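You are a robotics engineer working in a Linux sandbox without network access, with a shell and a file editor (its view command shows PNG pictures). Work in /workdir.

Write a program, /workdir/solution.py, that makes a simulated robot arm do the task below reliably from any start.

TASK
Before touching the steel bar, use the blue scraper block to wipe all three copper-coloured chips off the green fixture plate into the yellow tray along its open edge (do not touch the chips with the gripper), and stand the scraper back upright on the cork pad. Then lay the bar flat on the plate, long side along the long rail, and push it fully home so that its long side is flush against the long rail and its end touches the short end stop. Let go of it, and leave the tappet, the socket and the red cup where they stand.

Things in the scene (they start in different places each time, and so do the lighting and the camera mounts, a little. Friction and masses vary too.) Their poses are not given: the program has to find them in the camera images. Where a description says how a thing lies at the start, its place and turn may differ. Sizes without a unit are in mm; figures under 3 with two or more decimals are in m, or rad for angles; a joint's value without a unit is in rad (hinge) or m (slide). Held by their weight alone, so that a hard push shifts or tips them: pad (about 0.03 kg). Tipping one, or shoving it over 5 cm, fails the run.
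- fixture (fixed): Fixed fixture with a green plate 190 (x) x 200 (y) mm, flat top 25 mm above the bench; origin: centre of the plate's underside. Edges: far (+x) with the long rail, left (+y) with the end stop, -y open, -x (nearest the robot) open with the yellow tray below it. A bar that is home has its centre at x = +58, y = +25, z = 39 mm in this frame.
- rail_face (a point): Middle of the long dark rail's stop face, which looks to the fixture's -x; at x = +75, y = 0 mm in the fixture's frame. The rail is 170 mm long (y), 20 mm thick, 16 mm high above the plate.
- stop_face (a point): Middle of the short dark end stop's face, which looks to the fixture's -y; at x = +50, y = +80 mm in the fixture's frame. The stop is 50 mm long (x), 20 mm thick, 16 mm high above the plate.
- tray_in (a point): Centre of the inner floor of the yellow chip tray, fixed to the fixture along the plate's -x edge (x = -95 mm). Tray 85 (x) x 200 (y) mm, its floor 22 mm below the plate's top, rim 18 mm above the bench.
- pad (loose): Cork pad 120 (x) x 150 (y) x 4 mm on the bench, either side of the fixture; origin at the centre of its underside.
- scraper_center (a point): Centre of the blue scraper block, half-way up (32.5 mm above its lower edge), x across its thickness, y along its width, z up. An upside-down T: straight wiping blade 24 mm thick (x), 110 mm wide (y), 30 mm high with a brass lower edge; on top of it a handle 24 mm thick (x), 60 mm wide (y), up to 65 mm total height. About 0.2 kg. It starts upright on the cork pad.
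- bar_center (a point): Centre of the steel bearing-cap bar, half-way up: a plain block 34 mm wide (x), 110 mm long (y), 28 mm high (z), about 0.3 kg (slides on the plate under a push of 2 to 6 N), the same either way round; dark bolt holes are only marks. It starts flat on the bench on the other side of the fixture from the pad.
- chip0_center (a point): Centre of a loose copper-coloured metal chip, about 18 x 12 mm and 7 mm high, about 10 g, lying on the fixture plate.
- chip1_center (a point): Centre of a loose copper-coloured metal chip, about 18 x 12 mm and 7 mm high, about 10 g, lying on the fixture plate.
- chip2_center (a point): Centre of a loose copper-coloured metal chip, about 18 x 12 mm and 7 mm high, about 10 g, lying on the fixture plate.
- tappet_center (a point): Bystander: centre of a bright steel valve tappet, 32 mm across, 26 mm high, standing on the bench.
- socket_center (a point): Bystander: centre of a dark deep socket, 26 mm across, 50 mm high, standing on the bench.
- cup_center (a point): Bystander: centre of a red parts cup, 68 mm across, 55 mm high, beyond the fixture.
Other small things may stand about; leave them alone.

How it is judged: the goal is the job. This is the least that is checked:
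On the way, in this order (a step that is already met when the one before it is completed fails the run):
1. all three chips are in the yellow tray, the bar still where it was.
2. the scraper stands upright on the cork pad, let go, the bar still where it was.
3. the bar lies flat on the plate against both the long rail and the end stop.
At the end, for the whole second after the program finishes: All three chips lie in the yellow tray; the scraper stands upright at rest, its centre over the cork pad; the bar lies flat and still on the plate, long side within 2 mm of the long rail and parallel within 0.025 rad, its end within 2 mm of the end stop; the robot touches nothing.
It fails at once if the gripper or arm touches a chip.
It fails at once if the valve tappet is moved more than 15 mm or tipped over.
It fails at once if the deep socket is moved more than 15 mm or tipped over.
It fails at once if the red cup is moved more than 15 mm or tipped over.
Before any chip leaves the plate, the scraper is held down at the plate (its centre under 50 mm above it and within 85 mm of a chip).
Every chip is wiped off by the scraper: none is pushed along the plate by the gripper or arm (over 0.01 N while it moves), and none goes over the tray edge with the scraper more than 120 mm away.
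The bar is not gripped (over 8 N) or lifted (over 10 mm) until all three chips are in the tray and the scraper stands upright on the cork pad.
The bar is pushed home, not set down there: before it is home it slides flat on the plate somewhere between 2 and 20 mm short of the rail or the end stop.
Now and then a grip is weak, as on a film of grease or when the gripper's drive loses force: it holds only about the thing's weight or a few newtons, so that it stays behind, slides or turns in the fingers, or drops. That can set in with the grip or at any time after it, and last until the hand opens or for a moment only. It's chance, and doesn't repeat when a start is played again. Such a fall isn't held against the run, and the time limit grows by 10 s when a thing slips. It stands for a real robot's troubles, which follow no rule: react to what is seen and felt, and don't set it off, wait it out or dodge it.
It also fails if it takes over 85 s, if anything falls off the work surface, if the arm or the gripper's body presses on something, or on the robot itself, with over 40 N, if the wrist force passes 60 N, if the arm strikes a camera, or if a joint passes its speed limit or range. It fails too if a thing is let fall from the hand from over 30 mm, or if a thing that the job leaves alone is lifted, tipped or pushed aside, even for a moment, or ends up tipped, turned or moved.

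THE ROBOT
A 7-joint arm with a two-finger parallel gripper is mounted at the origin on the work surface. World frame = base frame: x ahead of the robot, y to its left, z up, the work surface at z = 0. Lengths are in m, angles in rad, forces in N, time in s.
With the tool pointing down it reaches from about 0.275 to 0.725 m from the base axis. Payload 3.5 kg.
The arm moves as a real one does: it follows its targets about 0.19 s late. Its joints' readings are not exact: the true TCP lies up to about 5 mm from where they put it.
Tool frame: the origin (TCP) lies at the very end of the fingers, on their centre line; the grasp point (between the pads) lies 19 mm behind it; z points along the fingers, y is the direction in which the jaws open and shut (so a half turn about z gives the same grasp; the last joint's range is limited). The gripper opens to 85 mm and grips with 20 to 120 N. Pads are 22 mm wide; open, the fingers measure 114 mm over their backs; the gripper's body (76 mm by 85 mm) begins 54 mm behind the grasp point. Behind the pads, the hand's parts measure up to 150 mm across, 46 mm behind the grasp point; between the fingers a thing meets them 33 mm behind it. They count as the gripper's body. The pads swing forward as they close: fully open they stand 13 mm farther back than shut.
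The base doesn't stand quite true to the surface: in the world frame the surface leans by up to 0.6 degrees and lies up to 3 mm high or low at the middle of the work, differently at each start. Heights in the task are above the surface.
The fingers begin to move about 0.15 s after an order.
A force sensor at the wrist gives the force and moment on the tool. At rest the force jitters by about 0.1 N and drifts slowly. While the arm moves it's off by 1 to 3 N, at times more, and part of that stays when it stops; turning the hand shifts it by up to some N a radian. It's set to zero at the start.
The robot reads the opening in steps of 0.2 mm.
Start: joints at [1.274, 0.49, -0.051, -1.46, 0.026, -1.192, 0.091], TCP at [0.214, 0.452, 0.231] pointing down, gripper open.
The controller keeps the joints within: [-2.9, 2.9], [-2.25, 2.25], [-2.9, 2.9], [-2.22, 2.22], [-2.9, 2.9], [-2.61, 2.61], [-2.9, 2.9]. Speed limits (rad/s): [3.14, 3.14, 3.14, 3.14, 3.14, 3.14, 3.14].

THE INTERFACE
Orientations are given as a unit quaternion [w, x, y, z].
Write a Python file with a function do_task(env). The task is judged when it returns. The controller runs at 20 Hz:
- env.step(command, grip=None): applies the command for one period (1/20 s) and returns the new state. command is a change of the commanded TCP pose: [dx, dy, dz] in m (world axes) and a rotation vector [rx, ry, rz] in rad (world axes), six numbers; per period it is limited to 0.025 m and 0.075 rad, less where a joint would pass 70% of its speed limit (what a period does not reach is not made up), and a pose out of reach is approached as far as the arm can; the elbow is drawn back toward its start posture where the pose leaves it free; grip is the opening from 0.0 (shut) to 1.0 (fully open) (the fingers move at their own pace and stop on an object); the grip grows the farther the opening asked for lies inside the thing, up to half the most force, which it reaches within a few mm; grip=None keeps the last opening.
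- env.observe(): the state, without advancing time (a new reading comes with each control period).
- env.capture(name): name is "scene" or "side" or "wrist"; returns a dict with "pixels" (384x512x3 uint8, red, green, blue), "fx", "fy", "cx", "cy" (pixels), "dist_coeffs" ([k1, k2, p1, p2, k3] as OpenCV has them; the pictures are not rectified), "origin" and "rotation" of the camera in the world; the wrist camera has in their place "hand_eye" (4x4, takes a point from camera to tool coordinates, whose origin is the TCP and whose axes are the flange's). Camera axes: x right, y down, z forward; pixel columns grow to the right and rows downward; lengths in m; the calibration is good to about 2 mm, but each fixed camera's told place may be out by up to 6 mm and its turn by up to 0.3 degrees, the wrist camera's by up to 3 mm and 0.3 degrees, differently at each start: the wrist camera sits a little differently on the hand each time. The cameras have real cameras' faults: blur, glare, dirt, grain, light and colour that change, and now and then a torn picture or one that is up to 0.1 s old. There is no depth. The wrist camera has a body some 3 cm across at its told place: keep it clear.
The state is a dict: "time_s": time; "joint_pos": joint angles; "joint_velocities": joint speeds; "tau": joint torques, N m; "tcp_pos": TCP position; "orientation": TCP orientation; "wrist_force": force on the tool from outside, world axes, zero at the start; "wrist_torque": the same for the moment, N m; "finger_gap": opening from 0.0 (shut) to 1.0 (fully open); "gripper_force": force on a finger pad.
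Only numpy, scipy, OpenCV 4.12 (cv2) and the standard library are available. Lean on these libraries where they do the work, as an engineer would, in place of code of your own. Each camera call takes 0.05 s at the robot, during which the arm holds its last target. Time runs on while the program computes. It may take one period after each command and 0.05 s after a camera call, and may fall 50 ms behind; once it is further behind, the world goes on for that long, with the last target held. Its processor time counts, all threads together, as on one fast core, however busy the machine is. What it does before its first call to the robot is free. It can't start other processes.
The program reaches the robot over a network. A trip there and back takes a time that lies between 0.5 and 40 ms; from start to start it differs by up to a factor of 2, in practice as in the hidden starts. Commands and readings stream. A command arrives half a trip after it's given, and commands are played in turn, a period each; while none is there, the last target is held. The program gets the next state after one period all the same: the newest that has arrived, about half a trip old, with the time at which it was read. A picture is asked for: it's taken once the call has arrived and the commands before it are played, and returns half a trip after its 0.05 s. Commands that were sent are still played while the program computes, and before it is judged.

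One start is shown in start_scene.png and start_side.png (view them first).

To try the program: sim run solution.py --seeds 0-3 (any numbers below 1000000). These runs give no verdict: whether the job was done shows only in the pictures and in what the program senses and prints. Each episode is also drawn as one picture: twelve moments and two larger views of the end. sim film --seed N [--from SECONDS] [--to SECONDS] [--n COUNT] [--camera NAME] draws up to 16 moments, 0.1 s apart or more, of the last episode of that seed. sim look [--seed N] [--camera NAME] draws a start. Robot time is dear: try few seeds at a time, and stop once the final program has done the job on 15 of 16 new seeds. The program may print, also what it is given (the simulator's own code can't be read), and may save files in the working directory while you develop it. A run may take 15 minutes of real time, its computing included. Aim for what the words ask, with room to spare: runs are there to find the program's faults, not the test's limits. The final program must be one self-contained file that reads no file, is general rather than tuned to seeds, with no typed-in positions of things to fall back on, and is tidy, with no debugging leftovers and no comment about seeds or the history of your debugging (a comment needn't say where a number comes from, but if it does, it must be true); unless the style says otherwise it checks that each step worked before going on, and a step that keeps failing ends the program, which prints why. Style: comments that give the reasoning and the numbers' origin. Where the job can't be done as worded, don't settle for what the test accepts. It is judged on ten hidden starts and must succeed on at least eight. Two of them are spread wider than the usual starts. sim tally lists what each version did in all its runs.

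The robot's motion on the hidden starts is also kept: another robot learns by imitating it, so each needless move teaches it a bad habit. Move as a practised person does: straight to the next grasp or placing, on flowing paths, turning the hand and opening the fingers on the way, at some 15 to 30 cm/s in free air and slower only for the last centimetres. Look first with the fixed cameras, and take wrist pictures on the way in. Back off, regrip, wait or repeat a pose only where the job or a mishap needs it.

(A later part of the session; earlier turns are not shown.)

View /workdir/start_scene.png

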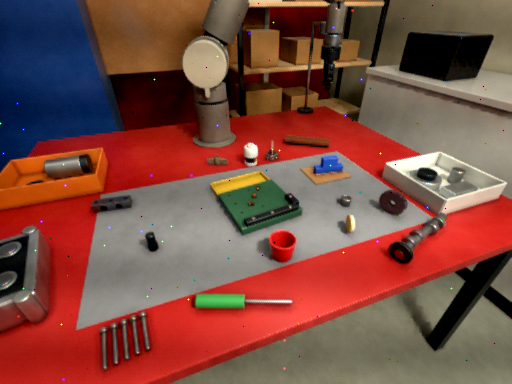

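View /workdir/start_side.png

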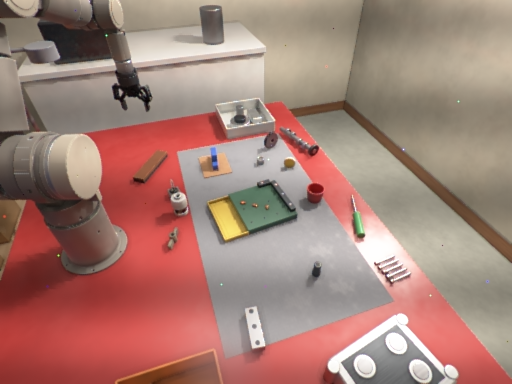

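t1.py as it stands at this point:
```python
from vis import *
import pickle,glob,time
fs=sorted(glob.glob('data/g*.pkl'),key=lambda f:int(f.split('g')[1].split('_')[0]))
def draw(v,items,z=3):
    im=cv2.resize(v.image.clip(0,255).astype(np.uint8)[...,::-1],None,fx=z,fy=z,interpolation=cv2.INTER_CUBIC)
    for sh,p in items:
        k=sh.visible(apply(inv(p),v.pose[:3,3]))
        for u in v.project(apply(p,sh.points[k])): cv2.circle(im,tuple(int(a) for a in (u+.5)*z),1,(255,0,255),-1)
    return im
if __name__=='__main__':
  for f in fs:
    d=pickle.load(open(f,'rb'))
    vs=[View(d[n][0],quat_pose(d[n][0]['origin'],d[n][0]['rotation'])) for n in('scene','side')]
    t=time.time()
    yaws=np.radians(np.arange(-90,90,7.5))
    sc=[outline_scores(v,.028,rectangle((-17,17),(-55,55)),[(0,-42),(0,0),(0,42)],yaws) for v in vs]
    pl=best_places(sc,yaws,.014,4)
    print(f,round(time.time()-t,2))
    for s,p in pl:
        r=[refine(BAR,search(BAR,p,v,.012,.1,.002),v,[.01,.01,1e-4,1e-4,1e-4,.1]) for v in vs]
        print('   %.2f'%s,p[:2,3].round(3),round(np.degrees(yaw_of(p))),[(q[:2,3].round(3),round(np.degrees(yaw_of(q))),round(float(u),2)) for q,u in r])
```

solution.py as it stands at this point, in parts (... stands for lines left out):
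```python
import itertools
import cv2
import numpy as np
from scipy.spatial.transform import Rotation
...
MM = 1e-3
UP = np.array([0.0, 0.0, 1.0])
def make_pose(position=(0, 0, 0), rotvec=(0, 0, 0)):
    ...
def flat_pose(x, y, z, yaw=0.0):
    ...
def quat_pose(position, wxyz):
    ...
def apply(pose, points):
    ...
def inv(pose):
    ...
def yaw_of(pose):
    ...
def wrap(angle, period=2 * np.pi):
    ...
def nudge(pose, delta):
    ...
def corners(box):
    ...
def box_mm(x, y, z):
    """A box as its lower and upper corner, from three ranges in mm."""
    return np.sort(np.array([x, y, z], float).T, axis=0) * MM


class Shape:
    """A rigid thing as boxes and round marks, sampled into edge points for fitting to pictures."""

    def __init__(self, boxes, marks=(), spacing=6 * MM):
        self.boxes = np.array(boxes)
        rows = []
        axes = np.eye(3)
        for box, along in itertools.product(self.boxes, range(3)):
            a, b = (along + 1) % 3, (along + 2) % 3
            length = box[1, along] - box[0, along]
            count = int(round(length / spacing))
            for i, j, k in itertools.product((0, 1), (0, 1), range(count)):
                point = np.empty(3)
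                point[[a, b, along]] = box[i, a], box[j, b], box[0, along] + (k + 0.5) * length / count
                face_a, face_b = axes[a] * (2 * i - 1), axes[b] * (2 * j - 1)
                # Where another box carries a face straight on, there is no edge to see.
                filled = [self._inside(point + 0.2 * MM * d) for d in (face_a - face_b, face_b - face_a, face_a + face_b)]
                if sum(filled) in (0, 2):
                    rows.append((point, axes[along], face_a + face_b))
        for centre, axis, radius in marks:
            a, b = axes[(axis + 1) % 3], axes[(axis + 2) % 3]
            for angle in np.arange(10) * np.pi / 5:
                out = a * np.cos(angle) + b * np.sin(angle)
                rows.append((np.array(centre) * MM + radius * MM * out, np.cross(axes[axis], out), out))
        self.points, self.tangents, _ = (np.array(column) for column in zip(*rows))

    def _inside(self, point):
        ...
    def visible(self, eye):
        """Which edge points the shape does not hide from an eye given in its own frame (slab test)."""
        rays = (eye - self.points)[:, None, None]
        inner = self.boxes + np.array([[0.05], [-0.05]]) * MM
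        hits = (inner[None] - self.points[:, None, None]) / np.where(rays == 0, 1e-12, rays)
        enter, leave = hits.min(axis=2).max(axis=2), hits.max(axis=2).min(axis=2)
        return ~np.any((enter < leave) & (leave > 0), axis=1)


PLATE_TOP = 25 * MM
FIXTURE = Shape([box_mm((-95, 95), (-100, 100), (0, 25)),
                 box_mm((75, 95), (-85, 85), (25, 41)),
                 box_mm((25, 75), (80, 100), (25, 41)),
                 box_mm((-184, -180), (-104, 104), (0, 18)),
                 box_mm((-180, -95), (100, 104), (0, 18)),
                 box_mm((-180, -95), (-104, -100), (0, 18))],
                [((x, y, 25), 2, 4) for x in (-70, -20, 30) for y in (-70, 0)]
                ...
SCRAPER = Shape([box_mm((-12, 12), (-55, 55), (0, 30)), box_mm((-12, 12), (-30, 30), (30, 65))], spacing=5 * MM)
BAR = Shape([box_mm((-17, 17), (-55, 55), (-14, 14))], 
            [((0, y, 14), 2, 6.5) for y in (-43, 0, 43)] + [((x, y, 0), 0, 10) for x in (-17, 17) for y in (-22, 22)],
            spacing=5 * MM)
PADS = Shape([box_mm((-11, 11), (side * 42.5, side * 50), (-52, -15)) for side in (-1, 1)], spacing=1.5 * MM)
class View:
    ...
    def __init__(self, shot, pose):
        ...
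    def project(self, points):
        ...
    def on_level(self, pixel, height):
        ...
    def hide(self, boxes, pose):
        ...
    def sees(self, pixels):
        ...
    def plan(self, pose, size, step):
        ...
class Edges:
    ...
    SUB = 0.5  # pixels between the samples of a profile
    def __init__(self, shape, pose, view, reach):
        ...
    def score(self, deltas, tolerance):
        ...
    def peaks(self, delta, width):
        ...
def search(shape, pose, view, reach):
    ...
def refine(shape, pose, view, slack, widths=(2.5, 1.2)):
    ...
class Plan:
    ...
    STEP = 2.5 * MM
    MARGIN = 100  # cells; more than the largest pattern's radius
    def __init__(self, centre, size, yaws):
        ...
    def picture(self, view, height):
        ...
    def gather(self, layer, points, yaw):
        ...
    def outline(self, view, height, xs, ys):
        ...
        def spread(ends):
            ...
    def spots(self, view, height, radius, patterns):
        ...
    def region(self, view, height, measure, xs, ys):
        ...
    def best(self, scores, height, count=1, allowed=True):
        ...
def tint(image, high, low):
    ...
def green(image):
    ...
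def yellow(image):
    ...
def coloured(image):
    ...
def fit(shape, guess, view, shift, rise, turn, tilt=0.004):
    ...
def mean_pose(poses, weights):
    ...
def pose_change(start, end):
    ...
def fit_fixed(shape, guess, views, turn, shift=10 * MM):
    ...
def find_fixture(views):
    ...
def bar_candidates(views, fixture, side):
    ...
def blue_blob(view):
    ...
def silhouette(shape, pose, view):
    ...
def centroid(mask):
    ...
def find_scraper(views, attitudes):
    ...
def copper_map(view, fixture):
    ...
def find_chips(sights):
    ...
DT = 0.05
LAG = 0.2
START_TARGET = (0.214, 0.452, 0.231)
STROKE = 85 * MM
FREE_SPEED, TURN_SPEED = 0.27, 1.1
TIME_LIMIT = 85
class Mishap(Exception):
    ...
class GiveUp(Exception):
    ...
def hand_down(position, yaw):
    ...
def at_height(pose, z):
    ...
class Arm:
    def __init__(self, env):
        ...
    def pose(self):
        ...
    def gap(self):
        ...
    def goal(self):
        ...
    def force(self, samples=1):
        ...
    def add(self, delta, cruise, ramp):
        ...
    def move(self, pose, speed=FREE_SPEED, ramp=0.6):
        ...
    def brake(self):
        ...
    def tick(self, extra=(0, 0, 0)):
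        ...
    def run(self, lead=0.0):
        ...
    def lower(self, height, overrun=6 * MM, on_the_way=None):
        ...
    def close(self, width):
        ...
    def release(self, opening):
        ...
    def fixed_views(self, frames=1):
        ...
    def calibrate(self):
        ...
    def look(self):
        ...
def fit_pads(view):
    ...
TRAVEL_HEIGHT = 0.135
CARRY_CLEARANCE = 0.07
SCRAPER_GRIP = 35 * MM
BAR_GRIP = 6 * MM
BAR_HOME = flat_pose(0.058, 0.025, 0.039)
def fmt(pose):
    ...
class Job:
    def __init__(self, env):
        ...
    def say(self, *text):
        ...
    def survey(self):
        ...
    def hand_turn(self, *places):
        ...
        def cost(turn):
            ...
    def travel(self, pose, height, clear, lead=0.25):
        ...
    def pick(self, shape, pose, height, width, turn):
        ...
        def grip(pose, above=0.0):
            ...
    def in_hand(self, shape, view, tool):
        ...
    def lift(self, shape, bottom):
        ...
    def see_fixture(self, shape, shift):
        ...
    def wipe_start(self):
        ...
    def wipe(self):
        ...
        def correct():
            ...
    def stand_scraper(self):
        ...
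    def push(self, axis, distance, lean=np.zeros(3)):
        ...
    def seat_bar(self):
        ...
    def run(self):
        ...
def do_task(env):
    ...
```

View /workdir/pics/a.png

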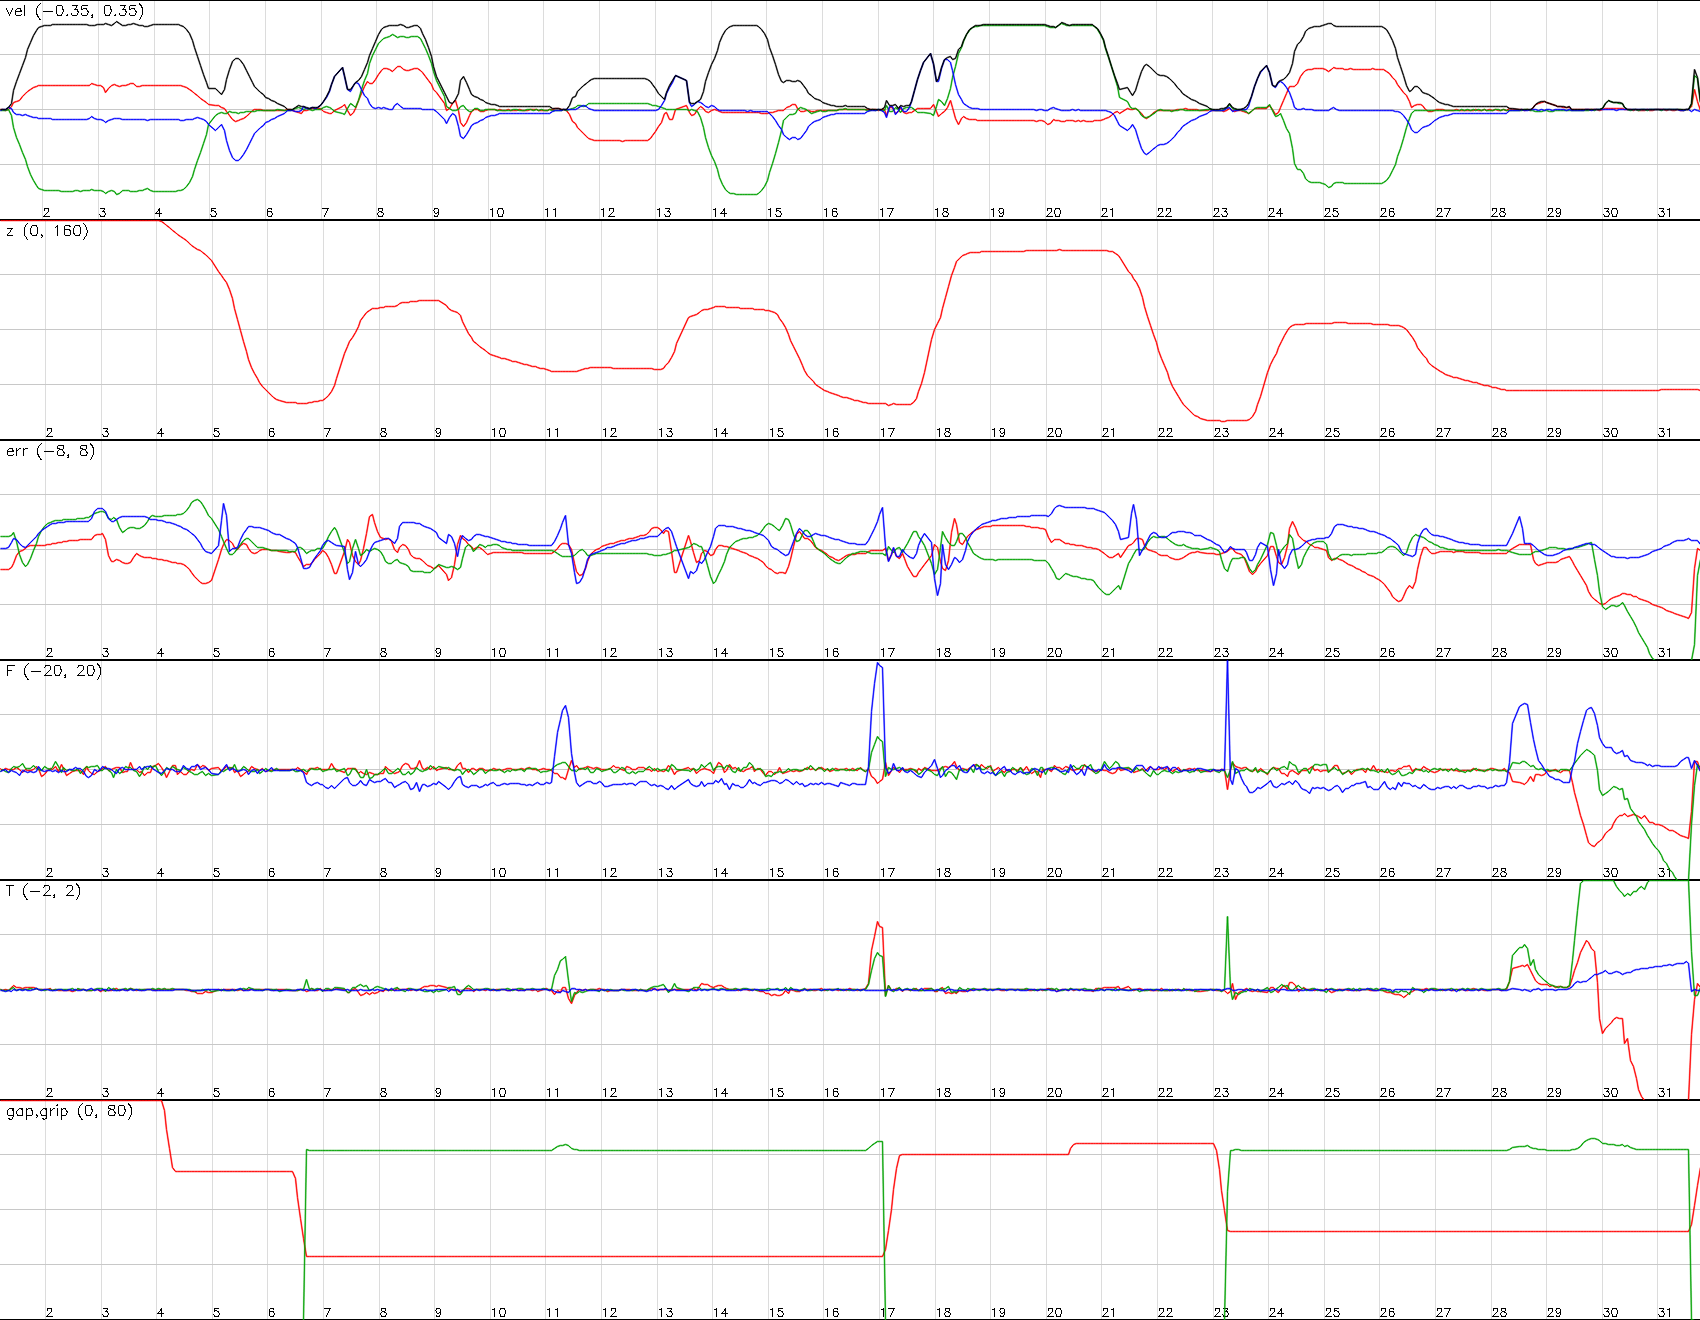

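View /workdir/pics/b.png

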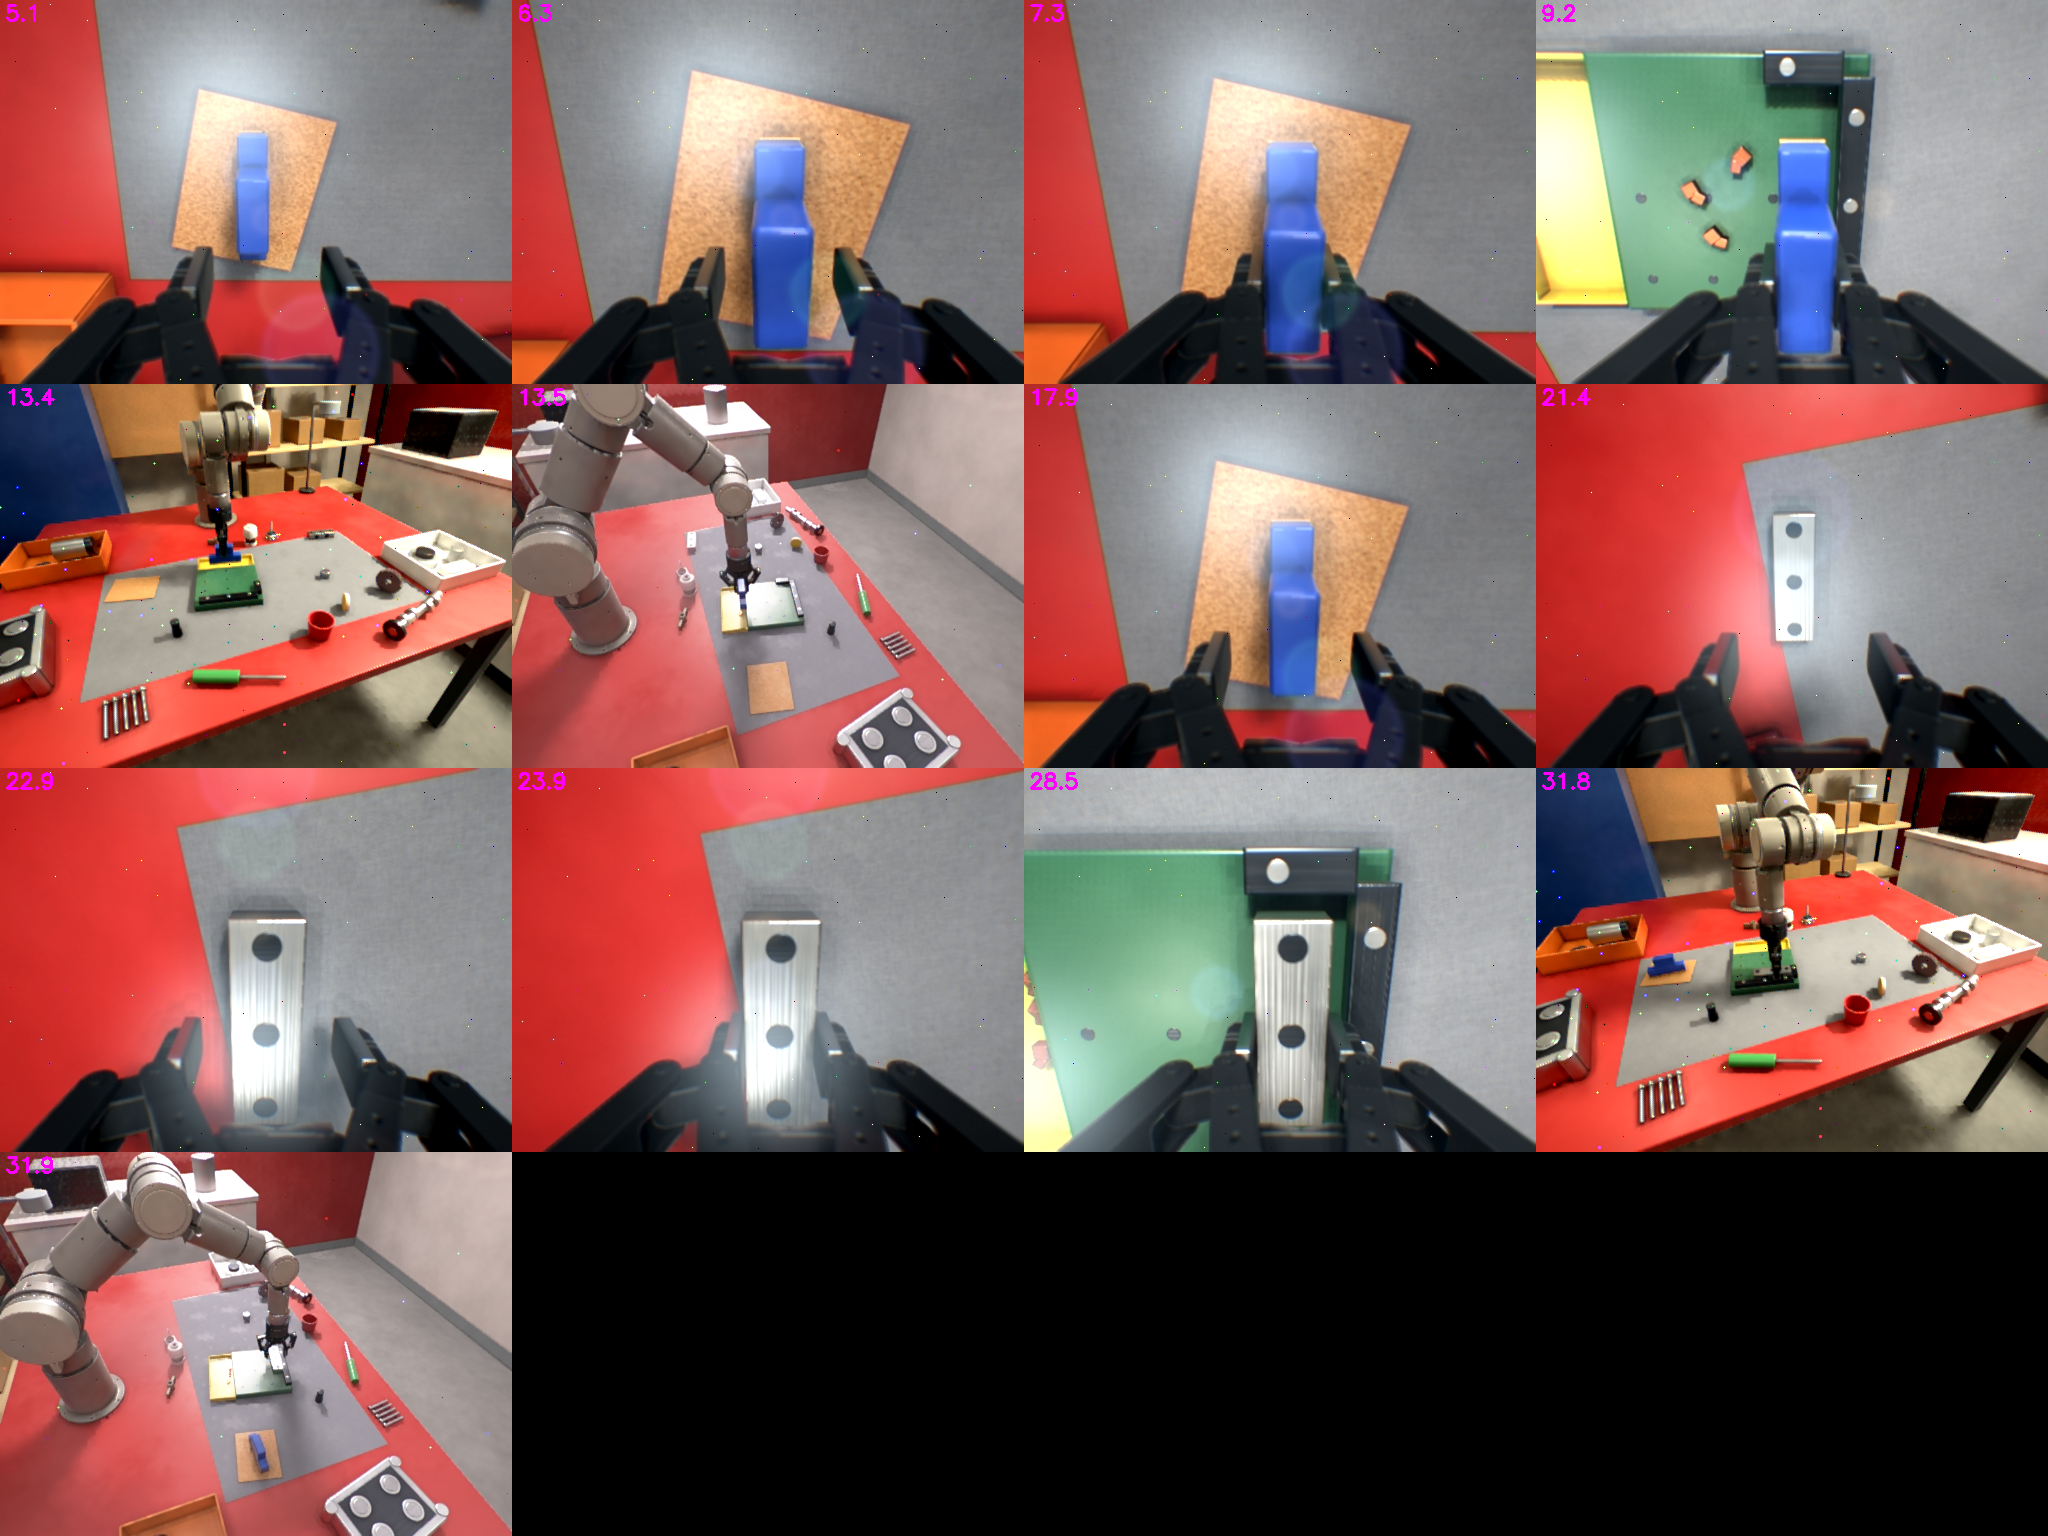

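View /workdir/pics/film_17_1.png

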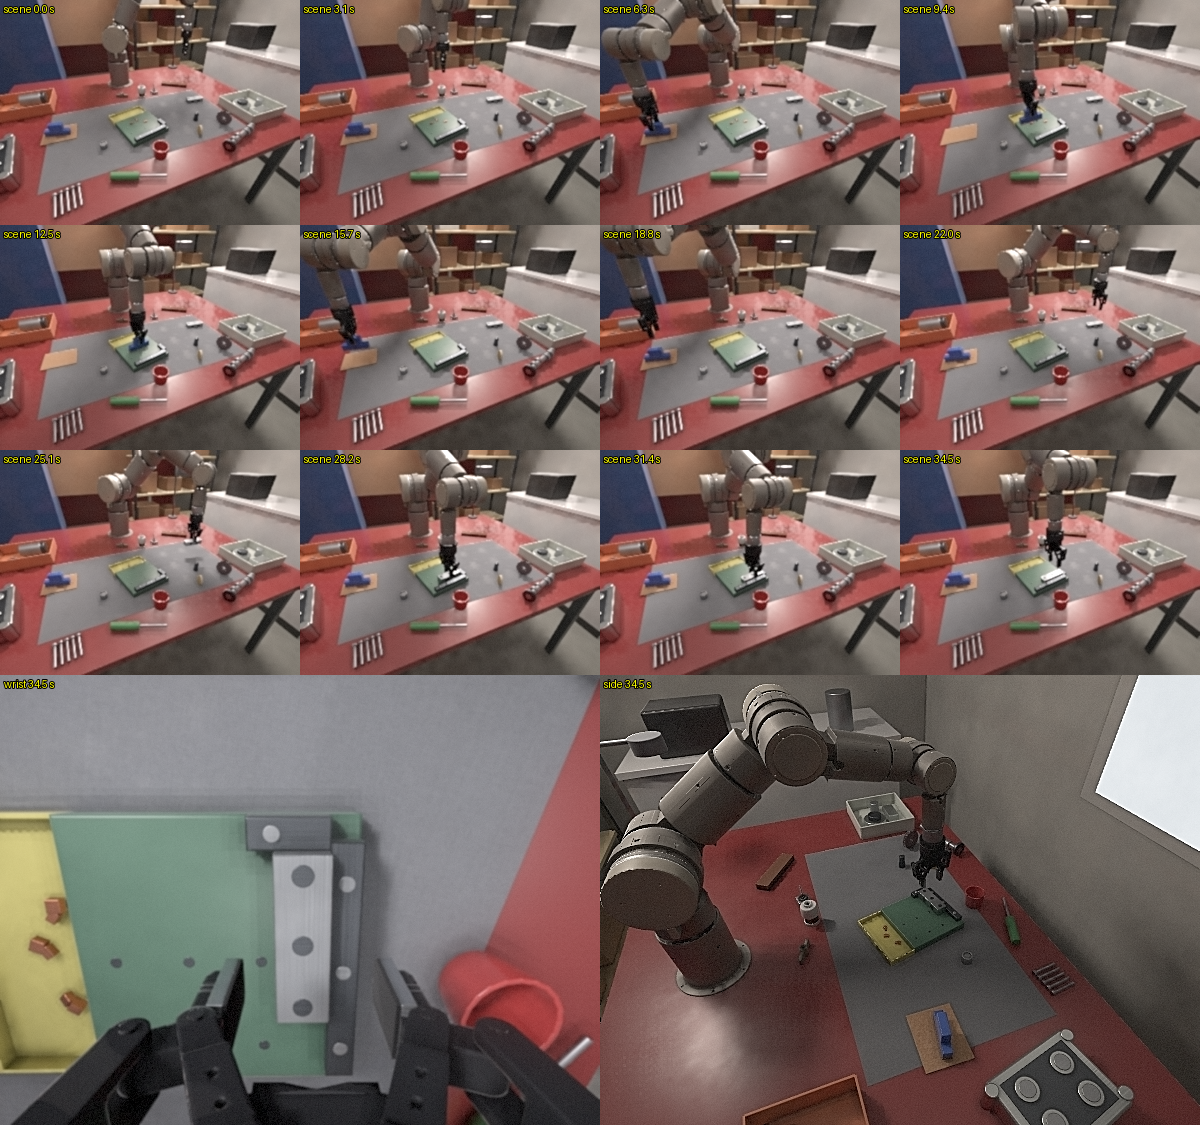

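```bash
cd /workdir; cat > rp.py <<'E'
import pickle,numpy as np
from solution import *
from t1 import draw
np.set_printoptions(suppress=True,linewidth=200)
class Fake:
    def __init__(s,p): s.p=p;s.k=0
    def capture(s,n): return s.p[1]
    def observe(s): return s.p[3]
def load(tag):
    log,pics=pickle.load(open('data/run_%s.pkl'%tag,'rb'))
    arm=Arm(Fake(pics[0]));arm.calibrate()
    def look(t):
        p=min((p for p in pics if p[0]=='wrist'),key=lambda p:abs(p[3]['time_s']-t))
        arm.env.p=p;arm.state=p[2];return arm.look()
    return log,pics,arm,look
E
cat > t7.py <<'E'
from rp import *
o=[]
for tag,F,ts in(('10067',flat_pose(.5627,-.085,-.0042,-.195),[28.5]),('10065',flat_pose(.6322,-.0426,-.0024,.24),[28.6,33])):
  log,pics,arm,look=load(tag)
  for t in ts:
    v,tool=look(t)
    F,u=fit(FIXTURE,F,v,.003,.003,.01);print(fmt(F),u,'tcp',fmt(inv(F)@tool))
    B=F@BAR_HOME@(flat_pose(-.012,-.012,0) if t<30 else np.eye(4))
    b,u=fit(BAR,B,v,.004,.006,.02);print(' bar',fmt(inv(B)@b),u)
    a=v.plan(B@flat_pose(0,0,.014),(.06,.13),.0001)[0]
    a[:,50::100]=(0,255,0);a[::100]=(0,255,0);o.append(a[...,::-1].astype(np.uint8))
cv2.imwrite('pics/a.png',np.vstack(o))
E
python3 t7.py
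```

View /workdir/pics/a.png

```text
[562.7 -85.1  -4.3] [ -0.1   0.2 -11.2] 0.3816081140939175 tcp [46.4 12.9 40.3] [179.8  -0.1  89.8]
 bar [ 0.3  2.  -2.8] [-0.1  0.  -0.1] 0.5296673121247171
[632.2 -42.6  -2.6] [-0.1  0.3 13.9] 0.2742826697437721 tcp [45.7 13.3 41.5] [179.6  -0.1  89.5]
 bar [-0.1  1.4 -4.5] [ 0.   0.  -0.3] 0.5149237166010764
[633.  -43.9  -2.8] [-0.3  0.6 14.5] 0.3090291932807729 tcp [ 59.1  35.7 102. ] [179.4  -0.3  89. ]
 bar [-0.2 -1.3 -4.2] [-0.1  0.  -1. ] 0.5870321589948844
```

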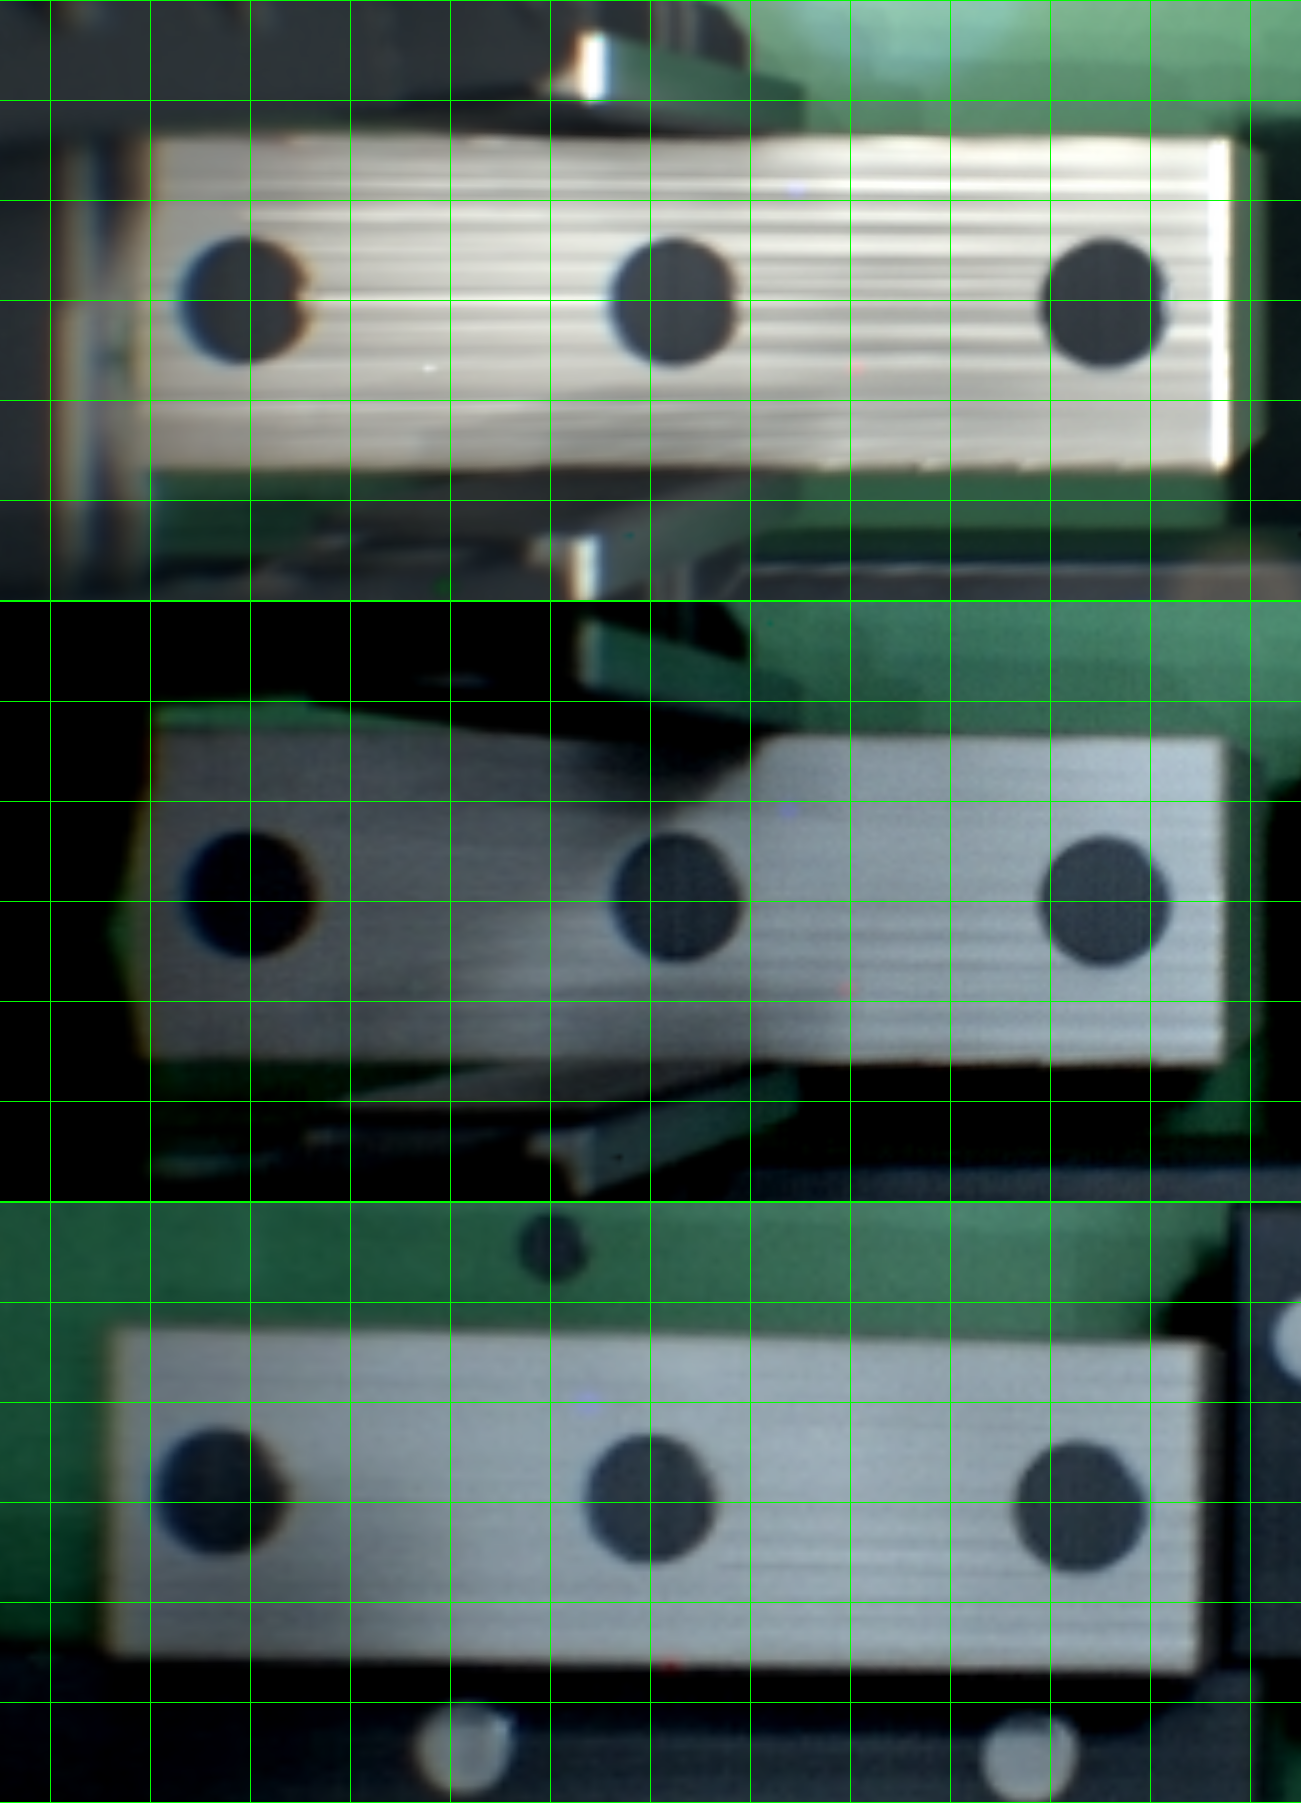

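```bash
cd /workdir; python3 - <<'E'
s=open('vis.py').read()
s=s.replace('''marks=(), spacing=6 * MM):
        self.boxes = np.array(boxes)''','''marks=(), spacing=6 * MM, bevel=0.0):
        self.boxes = np.array(boxes)''')
s=s.replace('''rows.append((point, axes[along], face_a + face_b))''','''rows.append((point, axes[along], (face_a + face_b) * bevel * (sum(filled) == 0)))''')
s=s.replace("np.arange(10) * np.pi / 5","np.arange(20) * np.pi / 10").replace("np.cross(axes[axis], out), out))","np.cross(axes[axis], out), 0 * out))")
s=s.replace('''        self.points, self.tangents, _ = (np.array(column) for column in zip(*rows))''','''        self.sharp, self.tangents, inset = (np.array(column) for column in zip(*rows))
        self.points = self.sharp - inset''')
s=s.replace("(eye - self.points)[:, None, None]","(eye - self.sharp)[:, None, None]").replace("(inner[None] - self.points[","(inner[None] - self.sharp[")
open('vis.py','w').write(s)
E
cat vis.py task.py > solution.py
cat > t8.py <<'E'
from rp import *
import time
R=[('10067',flat_pose(.5627,-.085,-.0042,-.195),flat_pose(.4542,-.3771,-.0022,.01),(5.1,6.3,7.3,9.2,17.9),flat_pose(.3525,.3731,.013,-.166),(21.4,22.9,23.9,28.5)),
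('10065',flat_pose(.6322,-.0426,-.0024,.237),flat_pose(.5302,-.4258,.0021,-.205),(5.4,6.6,7.6,9.8,18.2),flat_pose(.4902,.3796,.0133,-.082),(22,23.4,24.5,28.6,33))]
for tag,F,S,ts,B,tb in R:
  log,pics,arm,look=load(tag);print(tag)
  held=inv(look(ts[1])[1])@S
  for bev in(0,.4,.8,1.2):
    sh=Shape(SCRAPER.boxes,spacing=5*MM,bevel=bev*MM);r=[]
    for k,t in enumerate(ts):
        v,tool=look(t);G=tool@held if k in(2,3) else S
        p,u=fit(sh,G,v,.005,.006,.03);r.append('%s %.2f'%((pose_change(G,p)[[0,1,2,5]]*[1e3,1e3,1e3,57]).round(1),u))
    print('S',bev,*r)
  held=inv(look(tb[1])[1])@B
  for bev in(0,.4,.6,.8):
    sh=Shape(BAR.boxes,[((0, y, 14), 2, 6.5) for y in (-43, 0, 43)],spacing=5*MM,bevel=bev*MM);r=[]
    for k,t in enumerate(tb[:4]):
        v,tool=look(t);G=tool@held if k in(2,3) else B
        p,u=fit(sh,G,v,.005,.006,.03);r.append('%s %.2f'%((pose_change(G,p)[[0,1,2,5]]*[1e3,1e3,1e3,57]).round(1),u))
    print('B',bev,*r)
  for bev in(0,.5,1):
   for zb in(42,43):
    sh=Shape(FIXTURE.boxes,[((x, y, 25), 2, 4) for x in (-70, -20, 30) for y in (-70, 0)]+ [((x, y, zb), 2, 5.3) for x, y in ((85, -60), (85, 0), (85, 60), (40, 90))], spacing=8 * MM,bevel=bev*MM);r=[]
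    for k,t in enumerate((ts[3],)+tb[3:]):
        v,tool=look(t)
        if k==0: v.hide(SCRAPER.boxes,tool@inv(look(ts[1])[1])@S)
        elif k==1: v.hide(BAR.boxes,tool@held)
        else: v.hide(BAR.boxes,F@BAR_HOME)
        p,u=fit(sh,F,v,.005,.003,.02);r.append('%s %.2f'%((pose_change(F,p)*[1e3,1e3,1e3,57,57,57]).round(1),u))
    print('F',bev,zb,*r)
cv2.imwrite('pics/a.png',draw(v,[(sh,p)]))
E
python3 t8.py
```

View /workdir/pics/a.png

```text
10067
S 0 [ 0.5 -1.3 -8.4  0.4] 0.35 [ 0.2  0.  -4.2  0.3] 0.33 [-0.4 -1.3 -3.9 -0.8] 0.30 [-0.1 -1.   0.4  0.1] 0.39 [-1.1 -0.9  1.1 -0.4] 0.33
S 0.4 [ 0.7 -0.4 -5.6  0.3] 0.34 [-0.3  1.4  3.4  0.1] 0.35 [-0.3  0.5  5.  -0.1] 0.32 [0.2 0.3 5.2 0.4] 0.38 [-1.3  0.5  5.7 -0.6] 0.35
S 0.8 [ 1.   0.3 -3.3  0.7] 0.34 [-0.4  2.7  6.5  0.1] 0.34 [-0.4  1.8  8.2 -0.1] 0.30 [0.2 1.3 7.5 0.1] 0.34 [-1.6  2.  10.  -0.8] 0.33
S 1.2 [ 0.9  2.6 10.9  0.9] 0.31 [-0.7  4.9 10.8 -0.1] 0.34 [-0.6  4.  12.5  0. ] 0.27 [ 0.5  4.4 13.9  0.4] 0.39 [-1.8  4.2 14.8 -0.8] 0.34
B 0 [ 0.9 -1.4 -5.7 -0.1] 0.52 [ 0.4  0.7 -0.8  0. ] 0.49 [ 1.   0.5  0.6 -0.1] 0.49 [ 0.8  0.2 -0.5 -0.1] 0.53
B 0.4 [ 1.  -0.5 -3.3 -0.1] 0.56 [ 0.1  1.  -0.7  0. ] 0.49 [ 0.9  0.9  1.5 -0.1] 0.48 [ 0.8  0.8  1.4 -0. ] 0.56
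B 0.6 [ 1.  -0.3 -2.4 -0.1] 0.57 [0.1 1.3 0.3 0. ] 0.52 [0.9 1.1 1.7 0.1] 0.47 [0.9 1.3 2.6 0. ] 0.56
B 0.8 [ 1.  -0.  -1.6 -0.1] 0.57 [0.1 1.7 1.3 0.1] 0.52 [0.9 1.4 2.5 0.1] 0.48 [0.9 1.7 3.6 0. ] 0.55
F 0 42 [ 0.4  0.5 -0.  -0.2  0.1 -0.1] 0.40 [ 0.  -0.  -0.1 -0.1  0.3 -0.1] 0.42
F 0 43 [ 0.4  0.5 -0.2 -0.2  0.2 -0. ] 0.40 [-0.  -0.  -0.2 -0.2  0.3 -0. ] 0.40
F 0.5 42 [ 0.4  0.8  1.  -0.1  0.1 -0. ] 0.40 [ 0.2  0.3  0.5 -0.   0.1 -0. ] 0.40
F 0.5 43 [ 0.4  0.7  0.7 -0.1  0.1  0.1] 0.39 [ 0.1  0.3  0.4 -0.1  0.1  0.1] 0.39
F 1 42 [ 0.1  0.5  0.8  0.   0.2 -0.1] 0.36 [-0.2 -0.1 -0.5 -0.2  0.3 -0.2] 0.35
F 1 43 [ 0.   0.4  0.6 -0.1  0.4 -0. ] 0.36 [ 0.   0.5 -0.  -0.   0.2  0.1] 0.35
10065
S 0 [-0.8 -1.  -5.9 -0.6] 0.41 [ 0.2  0.  -3.   0.3] 0.36 [-1.5 -0.9 -2.2 -1.5] 0.32 [-1.5 -2.5 -3.5 -2.5] 0.27 [ 0.3 -0.8 -0.4  0.5] 0.36
S 0.4 [-0.5 -0.  -2.5 -0.7] 0.39 [0.4 1.4 2.5 0.3] 0.36 [-1.2  0.6  6.3 -1.2] 0.32 [-1.2 -2.3 -4.4 -1.1] 0.31 [0.6 0.6 4.9 0.7] 0.36
S 0.8 [-0.4  0.7  0.  -0.7] 0.36 [0.5 2.6 7.8 0.3] 0.34 [-0.9  2.  10.7 -1.1] 0.34 [-1.7 -0.9 -0.7 -1.2] 0.29 [0.5 1.9 9.5 0.3] 0.35
S 1.2 [-0.8  1.1  1.2 -0.4] 0.35 [ 0.7  3.6 11.4  0.1] 0.32 [-0.4  3.3 15.1 -0.7] 0.32 [-2.2  0.7  6.1 -1.2] 0.27 [ 0.6  3.  14.2  0.4] 0.31
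B 0 [ 0.3 -0.2 -3.8 -0.1] 0.60 [ 0.   0.1 -4.  -0.1] 0.53 [ 0.2  0.3 -1.4 -0. ] 0.51 [ 0.1  0.5 -1.3 -0.1] 0.52
B 0.4 [ 0.4  0.2 -2.  -0.1] 0.62 [ 0.1  0.9 -1.7 -0. ] 0.57 [0.3 1.  0.4 0.1] 0.54 [-0.1  1.1  0.5  0. ] 0.56
B 0.6 [ 0.4  0.5 -0.9 -0. ] 0.62 [ 0.1  1.3 -0.7 -0. ] 0.57 [0.3 1.3 1.3 0.1] 0.54 [-0.1  1.5  1.6  0. ] 0.56
B 0.8 [ 0.5  0.7 -0.1 -0. ] 0.61 [0.1 1.7 0.4 0. ] 0.56 [0.3 1.7 2.2 0.1] 0.53 [-0.3  1.8  2.5  0.1] 0.56
F 0 42 [-0.7  1.  -0.5 -0.4  0.3 -0.2] 0.33 [-0.1 -0.  -0.3 -0.3  0.3  0.2] 0.32 [-0.3 -0.6 -0.6 -0.2  0.4  0.2] 0.35
F 0 43 [-0.7  1.  -0.8 -0.4  0.4 -0.1] 0.32 [-0.1 -0.  -0.3 -0.3  0.3  0.3] 0.31 [ 0.1 -1.5 -1.5 -0.3  0.5  0.8] 0.33
F 0.5 42 [-0.8  1.3 -0.1 -0.1  0.1  0.1] 0.33 [-0.2  0.3 -0.1 -0.2  0.3  0.3] 0.34 [-0.4 -0.3 -0.  -0.1  0.5  0.1] 0.35
F 0.5 43 [-0.9  1.3 -0.4 -0.   0.2  0.1] 0.32 [-0.3  0.3 -0.4 -0.3  0.3  0.3] 0.33 [ 0.  -1.1 -1.  -0.2  0.5  0.6] 0.34
F 1 42 [-0.9  1.3  0.3  0.   0.2  0.1] 0.30 [-0.4  0.3 -0.5 -0.2  0.3 -0. ] 0.33 [-0.1 -0.4 -0.2 -0.1  0.4  0.3] 0.34
F 1 43 [-0.9  1.3 -0.1  0.1  0.3  0.1] 0.29 [-0.4  0.4 -0.4 -0.1  0.2  0.1] 0.32 [-0.  -0.7 -0.6 -0.2  0.4  0.5] 0.34
```

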